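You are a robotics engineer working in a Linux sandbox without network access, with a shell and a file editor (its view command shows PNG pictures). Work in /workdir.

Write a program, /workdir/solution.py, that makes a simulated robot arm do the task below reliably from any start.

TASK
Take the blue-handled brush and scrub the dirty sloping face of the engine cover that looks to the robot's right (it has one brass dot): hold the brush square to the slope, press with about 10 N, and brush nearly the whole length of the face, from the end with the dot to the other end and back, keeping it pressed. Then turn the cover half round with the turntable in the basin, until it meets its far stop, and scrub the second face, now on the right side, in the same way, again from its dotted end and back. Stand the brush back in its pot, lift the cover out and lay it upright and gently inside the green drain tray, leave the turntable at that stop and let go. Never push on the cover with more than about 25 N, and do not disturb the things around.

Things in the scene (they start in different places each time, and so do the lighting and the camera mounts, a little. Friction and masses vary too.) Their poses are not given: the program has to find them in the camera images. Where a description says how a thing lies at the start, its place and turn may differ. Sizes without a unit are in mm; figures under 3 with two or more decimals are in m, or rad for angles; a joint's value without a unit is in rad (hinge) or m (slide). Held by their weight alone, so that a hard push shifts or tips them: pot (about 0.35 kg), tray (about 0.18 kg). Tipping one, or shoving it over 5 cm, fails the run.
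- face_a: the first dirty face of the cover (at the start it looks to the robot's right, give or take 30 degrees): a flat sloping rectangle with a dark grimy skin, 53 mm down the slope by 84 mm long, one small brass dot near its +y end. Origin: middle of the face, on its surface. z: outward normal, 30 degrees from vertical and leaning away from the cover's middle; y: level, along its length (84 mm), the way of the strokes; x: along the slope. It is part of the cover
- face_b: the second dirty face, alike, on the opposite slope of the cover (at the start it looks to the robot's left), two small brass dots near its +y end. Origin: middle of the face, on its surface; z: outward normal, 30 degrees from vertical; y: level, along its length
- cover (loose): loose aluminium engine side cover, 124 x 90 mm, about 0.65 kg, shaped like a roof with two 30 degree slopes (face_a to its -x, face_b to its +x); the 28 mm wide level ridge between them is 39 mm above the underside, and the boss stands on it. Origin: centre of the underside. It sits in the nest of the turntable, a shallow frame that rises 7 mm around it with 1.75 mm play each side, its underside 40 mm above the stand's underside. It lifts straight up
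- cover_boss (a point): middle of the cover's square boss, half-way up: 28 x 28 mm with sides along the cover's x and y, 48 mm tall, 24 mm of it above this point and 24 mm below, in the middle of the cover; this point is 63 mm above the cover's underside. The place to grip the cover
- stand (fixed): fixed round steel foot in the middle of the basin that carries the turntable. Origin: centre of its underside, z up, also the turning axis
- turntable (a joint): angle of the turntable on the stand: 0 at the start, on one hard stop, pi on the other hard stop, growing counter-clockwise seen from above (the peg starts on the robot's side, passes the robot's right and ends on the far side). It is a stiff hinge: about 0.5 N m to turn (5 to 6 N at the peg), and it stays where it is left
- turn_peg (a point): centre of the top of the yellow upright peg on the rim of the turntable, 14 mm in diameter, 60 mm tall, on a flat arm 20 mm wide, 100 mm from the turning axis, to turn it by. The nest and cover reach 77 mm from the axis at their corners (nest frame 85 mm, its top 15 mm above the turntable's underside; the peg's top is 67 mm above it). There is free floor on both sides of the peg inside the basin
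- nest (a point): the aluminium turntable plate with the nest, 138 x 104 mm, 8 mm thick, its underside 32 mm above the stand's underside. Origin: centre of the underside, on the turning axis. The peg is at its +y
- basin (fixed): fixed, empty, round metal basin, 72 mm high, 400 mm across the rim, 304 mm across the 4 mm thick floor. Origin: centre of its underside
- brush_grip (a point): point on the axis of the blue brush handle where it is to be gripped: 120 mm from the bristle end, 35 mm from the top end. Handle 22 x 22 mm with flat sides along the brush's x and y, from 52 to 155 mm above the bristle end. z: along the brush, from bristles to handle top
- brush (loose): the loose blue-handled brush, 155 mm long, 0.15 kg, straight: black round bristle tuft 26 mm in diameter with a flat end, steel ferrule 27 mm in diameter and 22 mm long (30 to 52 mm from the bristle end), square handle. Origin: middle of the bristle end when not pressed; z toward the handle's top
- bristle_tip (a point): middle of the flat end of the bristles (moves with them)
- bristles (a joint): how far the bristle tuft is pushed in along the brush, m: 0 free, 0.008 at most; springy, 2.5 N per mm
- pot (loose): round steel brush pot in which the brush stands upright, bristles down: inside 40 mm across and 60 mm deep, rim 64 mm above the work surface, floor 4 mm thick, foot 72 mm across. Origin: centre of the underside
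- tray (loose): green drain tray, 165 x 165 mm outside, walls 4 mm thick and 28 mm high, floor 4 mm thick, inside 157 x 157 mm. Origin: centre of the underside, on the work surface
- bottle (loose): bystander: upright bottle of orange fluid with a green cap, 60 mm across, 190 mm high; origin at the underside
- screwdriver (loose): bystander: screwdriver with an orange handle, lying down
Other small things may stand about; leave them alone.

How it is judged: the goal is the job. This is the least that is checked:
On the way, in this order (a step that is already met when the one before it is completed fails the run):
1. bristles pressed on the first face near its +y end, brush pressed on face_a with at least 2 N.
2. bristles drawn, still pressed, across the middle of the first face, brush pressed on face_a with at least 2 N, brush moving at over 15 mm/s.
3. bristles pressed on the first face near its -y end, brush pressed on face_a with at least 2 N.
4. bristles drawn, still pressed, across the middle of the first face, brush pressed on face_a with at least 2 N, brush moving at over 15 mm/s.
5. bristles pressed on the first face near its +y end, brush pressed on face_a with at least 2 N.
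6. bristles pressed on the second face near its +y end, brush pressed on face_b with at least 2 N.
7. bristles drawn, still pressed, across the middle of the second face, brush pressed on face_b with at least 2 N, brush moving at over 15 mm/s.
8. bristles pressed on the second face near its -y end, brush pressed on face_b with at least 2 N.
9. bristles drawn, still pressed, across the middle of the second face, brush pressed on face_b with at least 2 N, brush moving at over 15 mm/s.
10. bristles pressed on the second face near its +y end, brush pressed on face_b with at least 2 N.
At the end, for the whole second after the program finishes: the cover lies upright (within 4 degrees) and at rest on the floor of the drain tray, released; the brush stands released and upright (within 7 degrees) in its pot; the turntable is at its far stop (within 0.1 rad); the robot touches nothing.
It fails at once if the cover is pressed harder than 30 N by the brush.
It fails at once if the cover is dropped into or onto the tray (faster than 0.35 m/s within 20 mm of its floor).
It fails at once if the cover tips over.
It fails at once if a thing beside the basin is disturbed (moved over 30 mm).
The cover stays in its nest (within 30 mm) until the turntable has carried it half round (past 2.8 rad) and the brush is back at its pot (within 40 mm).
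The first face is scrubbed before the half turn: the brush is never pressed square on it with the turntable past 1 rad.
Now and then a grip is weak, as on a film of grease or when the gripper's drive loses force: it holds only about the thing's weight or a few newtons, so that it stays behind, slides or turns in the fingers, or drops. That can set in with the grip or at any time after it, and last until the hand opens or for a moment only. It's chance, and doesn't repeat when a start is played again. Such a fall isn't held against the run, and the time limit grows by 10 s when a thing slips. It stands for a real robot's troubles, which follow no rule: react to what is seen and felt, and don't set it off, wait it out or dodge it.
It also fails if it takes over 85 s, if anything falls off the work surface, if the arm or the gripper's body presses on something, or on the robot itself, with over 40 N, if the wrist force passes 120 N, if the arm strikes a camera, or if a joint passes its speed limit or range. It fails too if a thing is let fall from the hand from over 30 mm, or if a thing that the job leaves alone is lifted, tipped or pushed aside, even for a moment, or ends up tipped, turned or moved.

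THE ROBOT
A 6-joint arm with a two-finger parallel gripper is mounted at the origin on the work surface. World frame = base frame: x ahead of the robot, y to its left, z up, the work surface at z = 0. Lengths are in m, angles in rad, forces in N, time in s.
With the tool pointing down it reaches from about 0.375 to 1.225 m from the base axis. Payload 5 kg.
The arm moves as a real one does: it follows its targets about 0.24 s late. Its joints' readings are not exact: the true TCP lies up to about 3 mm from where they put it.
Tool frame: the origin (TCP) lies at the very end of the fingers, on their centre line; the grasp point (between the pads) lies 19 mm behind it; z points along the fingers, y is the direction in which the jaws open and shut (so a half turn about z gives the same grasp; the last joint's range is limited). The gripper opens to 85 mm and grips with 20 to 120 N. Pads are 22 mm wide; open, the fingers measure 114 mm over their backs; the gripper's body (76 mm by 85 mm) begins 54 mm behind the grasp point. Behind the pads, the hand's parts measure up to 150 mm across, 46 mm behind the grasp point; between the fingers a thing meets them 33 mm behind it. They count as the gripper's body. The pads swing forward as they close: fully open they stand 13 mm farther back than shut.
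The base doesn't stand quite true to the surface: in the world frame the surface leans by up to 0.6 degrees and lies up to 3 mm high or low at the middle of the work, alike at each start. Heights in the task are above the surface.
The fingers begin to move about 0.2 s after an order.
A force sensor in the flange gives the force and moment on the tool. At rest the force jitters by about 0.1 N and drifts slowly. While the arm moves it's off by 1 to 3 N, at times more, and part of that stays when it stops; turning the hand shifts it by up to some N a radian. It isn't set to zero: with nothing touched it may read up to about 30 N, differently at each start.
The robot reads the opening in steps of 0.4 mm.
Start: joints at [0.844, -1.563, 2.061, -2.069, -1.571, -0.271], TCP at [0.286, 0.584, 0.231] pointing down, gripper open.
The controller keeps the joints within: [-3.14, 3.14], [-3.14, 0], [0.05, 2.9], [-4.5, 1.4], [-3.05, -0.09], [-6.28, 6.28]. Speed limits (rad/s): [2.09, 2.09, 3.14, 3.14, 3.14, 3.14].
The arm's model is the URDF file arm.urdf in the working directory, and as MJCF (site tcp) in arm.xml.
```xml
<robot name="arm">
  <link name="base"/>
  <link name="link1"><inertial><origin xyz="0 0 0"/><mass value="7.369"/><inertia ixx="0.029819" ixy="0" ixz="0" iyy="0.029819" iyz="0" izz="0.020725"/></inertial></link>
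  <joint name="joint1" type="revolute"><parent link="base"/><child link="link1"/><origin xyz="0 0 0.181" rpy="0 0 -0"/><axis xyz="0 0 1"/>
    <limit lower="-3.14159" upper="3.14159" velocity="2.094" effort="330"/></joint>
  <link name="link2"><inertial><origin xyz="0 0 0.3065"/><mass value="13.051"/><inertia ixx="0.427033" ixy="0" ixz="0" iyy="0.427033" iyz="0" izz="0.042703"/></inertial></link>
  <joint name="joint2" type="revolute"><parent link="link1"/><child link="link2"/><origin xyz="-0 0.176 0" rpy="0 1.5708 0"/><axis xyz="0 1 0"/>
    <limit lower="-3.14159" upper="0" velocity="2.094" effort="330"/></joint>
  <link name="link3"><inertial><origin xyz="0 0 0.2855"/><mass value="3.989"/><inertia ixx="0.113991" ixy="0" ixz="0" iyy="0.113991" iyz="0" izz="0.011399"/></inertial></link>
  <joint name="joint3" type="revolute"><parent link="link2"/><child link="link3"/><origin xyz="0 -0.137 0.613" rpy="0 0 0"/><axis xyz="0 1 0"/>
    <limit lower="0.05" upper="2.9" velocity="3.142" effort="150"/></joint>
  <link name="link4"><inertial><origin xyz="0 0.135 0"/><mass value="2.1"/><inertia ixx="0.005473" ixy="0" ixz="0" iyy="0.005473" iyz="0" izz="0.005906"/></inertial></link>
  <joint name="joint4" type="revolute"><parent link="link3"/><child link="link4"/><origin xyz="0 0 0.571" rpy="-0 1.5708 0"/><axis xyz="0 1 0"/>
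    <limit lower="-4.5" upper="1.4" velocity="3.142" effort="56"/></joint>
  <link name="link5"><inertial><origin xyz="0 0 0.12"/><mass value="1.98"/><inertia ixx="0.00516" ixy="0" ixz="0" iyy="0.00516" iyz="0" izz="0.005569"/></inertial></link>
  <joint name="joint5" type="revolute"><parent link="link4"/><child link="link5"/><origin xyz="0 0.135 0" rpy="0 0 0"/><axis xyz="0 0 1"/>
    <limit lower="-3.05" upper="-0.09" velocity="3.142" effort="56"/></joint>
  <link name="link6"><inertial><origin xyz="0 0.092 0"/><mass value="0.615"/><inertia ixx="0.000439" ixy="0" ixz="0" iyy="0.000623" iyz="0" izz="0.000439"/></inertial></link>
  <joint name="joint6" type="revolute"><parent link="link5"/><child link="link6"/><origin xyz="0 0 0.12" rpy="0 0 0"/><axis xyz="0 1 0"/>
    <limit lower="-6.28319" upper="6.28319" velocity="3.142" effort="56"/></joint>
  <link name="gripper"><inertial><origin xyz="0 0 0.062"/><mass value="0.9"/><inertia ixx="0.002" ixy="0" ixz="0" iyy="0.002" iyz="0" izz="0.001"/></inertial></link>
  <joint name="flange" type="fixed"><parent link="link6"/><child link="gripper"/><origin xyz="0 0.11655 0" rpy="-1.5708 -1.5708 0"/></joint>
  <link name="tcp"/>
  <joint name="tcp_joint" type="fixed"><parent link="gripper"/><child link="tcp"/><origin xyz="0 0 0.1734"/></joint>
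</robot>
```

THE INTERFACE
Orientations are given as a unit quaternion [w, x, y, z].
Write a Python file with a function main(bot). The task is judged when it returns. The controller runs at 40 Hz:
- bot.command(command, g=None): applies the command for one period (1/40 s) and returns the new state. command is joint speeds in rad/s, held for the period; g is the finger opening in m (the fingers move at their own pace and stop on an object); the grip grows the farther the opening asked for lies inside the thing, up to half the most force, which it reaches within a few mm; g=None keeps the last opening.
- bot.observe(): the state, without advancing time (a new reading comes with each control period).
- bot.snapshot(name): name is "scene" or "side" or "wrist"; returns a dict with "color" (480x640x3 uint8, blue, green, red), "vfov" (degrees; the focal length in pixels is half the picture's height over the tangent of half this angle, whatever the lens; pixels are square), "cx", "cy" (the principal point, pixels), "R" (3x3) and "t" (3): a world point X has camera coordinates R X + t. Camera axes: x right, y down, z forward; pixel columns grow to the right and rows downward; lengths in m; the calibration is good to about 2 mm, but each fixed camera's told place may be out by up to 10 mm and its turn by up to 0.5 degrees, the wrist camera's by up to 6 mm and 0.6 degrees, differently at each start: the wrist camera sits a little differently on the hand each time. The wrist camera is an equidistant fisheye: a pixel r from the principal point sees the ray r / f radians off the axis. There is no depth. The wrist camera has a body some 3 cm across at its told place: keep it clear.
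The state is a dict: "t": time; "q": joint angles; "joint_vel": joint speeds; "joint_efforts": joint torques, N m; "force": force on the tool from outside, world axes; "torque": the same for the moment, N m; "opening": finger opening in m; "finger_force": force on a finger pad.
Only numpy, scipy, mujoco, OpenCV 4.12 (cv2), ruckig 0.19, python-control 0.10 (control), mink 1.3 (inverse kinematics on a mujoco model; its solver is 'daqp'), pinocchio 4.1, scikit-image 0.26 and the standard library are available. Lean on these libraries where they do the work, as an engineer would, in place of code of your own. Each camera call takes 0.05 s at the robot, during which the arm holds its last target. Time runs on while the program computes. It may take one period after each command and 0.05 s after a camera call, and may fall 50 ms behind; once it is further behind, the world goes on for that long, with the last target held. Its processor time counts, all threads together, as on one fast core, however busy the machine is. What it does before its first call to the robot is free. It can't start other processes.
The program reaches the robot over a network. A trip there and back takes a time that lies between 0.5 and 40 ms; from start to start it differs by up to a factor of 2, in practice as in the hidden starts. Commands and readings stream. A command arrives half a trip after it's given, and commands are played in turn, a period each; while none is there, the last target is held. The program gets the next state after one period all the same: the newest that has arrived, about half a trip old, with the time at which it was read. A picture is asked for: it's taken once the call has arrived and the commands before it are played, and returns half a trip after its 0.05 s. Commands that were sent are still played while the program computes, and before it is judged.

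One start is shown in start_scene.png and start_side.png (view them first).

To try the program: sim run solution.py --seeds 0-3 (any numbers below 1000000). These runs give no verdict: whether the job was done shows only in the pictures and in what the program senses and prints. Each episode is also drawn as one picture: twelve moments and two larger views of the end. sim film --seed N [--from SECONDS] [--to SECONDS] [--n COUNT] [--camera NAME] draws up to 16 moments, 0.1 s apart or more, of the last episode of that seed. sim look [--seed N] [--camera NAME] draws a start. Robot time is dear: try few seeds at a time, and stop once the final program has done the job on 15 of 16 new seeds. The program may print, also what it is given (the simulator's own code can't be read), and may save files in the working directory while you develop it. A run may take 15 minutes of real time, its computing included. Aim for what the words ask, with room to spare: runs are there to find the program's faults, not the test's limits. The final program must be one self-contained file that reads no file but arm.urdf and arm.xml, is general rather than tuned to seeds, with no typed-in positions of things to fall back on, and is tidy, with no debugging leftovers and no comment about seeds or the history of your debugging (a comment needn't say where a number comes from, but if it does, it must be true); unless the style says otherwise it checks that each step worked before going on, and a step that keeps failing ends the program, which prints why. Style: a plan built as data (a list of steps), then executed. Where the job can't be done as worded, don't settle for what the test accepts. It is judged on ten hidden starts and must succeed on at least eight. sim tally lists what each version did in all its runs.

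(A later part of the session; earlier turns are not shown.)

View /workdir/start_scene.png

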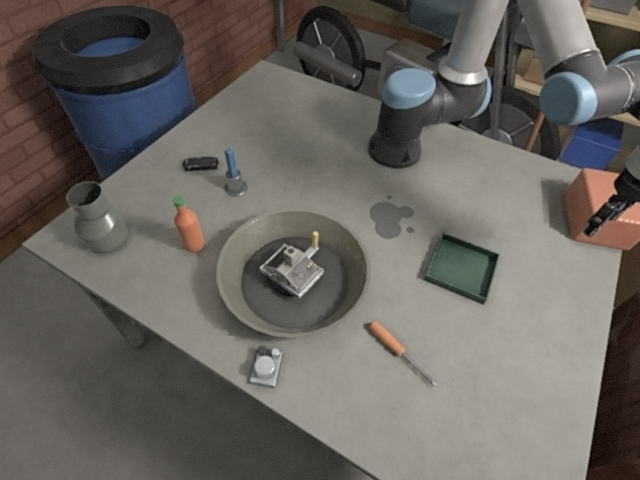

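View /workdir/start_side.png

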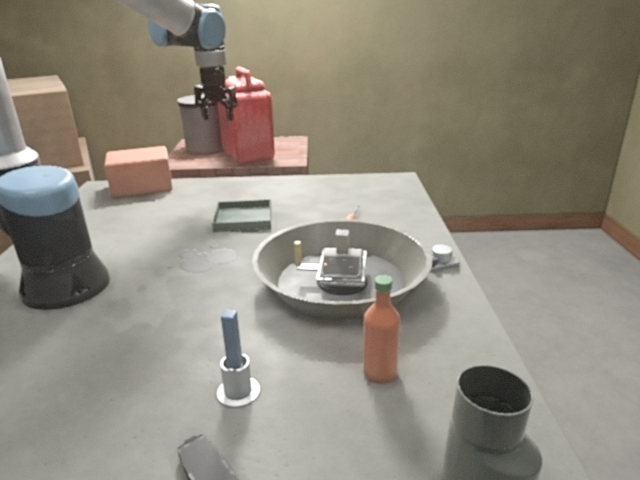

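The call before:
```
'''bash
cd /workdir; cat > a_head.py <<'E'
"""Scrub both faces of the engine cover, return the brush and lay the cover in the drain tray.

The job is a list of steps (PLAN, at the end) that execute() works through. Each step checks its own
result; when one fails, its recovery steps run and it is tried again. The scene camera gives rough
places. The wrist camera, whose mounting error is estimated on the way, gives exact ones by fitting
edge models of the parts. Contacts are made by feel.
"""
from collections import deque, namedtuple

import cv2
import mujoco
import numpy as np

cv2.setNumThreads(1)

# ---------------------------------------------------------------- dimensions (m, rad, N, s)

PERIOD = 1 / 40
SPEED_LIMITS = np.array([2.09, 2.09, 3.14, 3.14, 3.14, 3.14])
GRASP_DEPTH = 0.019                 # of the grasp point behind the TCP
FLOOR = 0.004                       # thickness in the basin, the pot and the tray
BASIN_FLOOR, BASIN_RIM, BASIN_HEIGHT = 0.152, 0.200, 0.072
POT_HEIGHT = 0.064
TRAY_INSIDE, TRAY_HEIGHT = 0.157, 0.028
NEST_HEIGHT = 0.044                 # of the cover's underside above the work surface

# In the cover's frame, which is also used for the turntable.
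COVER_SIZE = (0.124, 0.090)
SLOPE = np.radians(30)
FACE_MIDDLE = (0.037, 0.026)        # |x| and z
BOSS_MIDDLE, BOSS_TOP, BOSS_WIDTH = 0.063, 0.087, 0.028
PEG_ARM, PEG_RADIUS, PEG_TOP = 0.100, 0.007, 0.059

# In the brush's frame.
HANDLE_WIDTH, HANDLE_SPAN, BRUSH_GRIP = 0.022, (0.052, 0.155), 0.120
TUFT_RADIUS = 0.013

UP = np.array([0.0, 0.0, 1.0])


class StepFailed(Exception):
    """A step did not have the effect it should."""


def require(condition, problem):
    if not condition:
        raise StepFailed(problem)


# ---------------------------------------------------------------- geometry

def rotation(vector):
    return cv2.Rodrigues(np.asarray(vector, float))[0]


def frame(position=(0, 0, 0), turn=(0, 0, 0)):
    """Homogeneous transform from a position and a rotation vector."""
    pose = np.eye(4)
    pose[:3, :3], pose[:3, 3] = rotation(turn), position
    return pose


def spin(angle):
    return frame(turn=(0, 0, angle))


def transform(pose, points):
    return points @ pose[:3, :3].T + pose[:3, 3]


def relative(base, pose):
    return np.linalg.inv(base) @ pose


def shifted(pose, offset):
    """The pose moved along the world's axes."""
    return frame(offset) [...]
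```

```text
[548.  58.] [ 420. -354.] [367. 478.] [ 746. -306.]
[648. -37.] [ 526. -288.] [480. 351.] [ 740. -276.]
[642.  52.] [347. 355.] [ 488. -278.] [ 758. -344.]
[544. -76.] [ 544. -396.] [392. 454.] [ 749. -296.]
[ 557. -125.] [494. 406.] [ 478. -428.] [ 760. -334.]
[552.  54.] [386. 376.] [ 407. -291.] [ 758. -230.]
[646. -42.] [490. 264.] [ 410. -302.] [ 752. -302.]
[560.  46.] [ 483. -243.] [383. 337.] [ 728. -326.]
[628. -58.] [ 412. -255.] [448. 454.] [ 713. -322.]
[ 599. -107.] [ 412. -366.] [460. 308.] [ 680. -347.]
[633. 125.] [ 382. -237.] [343. 396.] [ 734. -278.]
[560.  25.] [ 516. -348.] [390. 351.] [ 736. -268.]
[544.  50.] [ 484. -289.] [346. 446.] [ 749. -296.]
[616.  -2.] [485. 442.] [ 467. -361.] [ 754. -294.]
[665.  -2.] [363. 299.] [ 426. -324.] [ 722. -283.]
[630.  71.] [369. 433.] [ 425. -354.] [ 767. -296.]
240124 (-2.9 -14.8  0.1° 0.62) (-4.5 -11.4  1.6° 0.60) (-3.9 -16.2  0.1° 0.65) (-15.8 -21.3  4.5° 0.60) 0.1
244807 (-8.0 -16.4  3.6° 0.63) (-0.6 -4.2  0.6° 0.61) (-0.1 -3.4  0.5° 0.65) (-0.8 -4.5  1.1° 0.66) (-4.7 -15.5  0.3° 0.63) (-0.2 -2.8  0.2° 0.66) (-0.3 -8.1  0.2° 0.67) (-7.3 -14.5  3.4° 0.61) 0.1
259607 ( 0.5 -6.4  2.6° 0.75) ( 0.7 -4.4  1.9° 0.74) ( 0.8 -4.3  2.1° 0.68) ( 1.1 -8.1  1.3° 0.62) ( 0.1 -5.7  2.1° 0.70) ( 0.7 -4.5  2.0° 0.74) ( 1.4 -7.5  1.5° 0.74) ( 0.9 -1.8  1.4° 0.71) 0.08
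277623 (-0.0 -4.8  1.6° 0.61) (-0.3 -3.1  0.8° 0.66) ( 0.5 -5.0  1.8° 0.59) ( 0.5 -4.5  0.4° 0.61) ( 0.4 -1.9  1.2° 0.68) ( 0.3 -6.2  2.0° 0.70) ( 0.8 -11.3  1.8° 0.70) (-0.3 -4.0  1.3° 0.68) 0.06
278462 (-7.8 -19.8  2.5° 0.62) (-1.2 -2.5  0.3° 0.62) (-0.5 -3.1  0.2° 0.73) ( 0.1 -5.8  0.7° 0.75) (-1.4 -2.3  0.3° 0.58) (-0.5 -3.8  0.2° 0.79) ( 0.2 -6.7  0.3° 0.70) (-1.1  1.8  1.4° 0.61) 0.06
278511 (-0.9 -2.0  0.7° 0.62) (-13.1 -25.2  5.3° 0.61) (-1.0 -2.1  0.7° 0.59) (-1.1 -9.1  0.2° 0.61) (-2.7 -2.1  1.4° 0.54) (-0.8 -2.4  0.5° 0.65) (-0.7 -9.5  0.1° 0.69) (-2.1  1.1  1.9° 0.63) 0.06
288707 ( 1.5 -5.6  2.2° 0.56) (-0.1 -5.9  1.5° 0.61) ( 0.3 -5.1  1.1° 0.75) ( 0.3 -9.6  0.8° 0.74) (-0.6 -4.5  0.9° 0.70) ( 0.4 -6.2  1.5° 0.75) ( 0.3 -9.8  0.9° 0.73) ( 0.2 -1.6  0.4° 0.63) 0.12
290080 ( 1.5  0.7  0.5° 0.64) (-12.7 -27.7  5.8° 0.62) ( 0.5 -2.2  0.1° 0.67) ( 0.3 -6.0  0.7° 0.65) ( 0.5 -1.9  0.0° 0.58) ( 0.1 -3.8  0.2° 0.66) ( 0.5 -8.3  0.1° 0.69) (-12.6 -25.7  6.0° 0.64) 0.06
305771 (-4.2 -15.2  0.1° 0.59) (-3.4 -15.3  0.4° 0.69) (-3.0 -11.2  0.7° 0.59) (-3.0 -17.3  0.6° 0.62) (-2.5 -5.7  1.5° 0.63) (-2.7 -5.3  2.2° 0.56) (-2.7 -17.5  0.6° 0.59) (-3.0 -13.2  0.5° 0.70) 0.08
```

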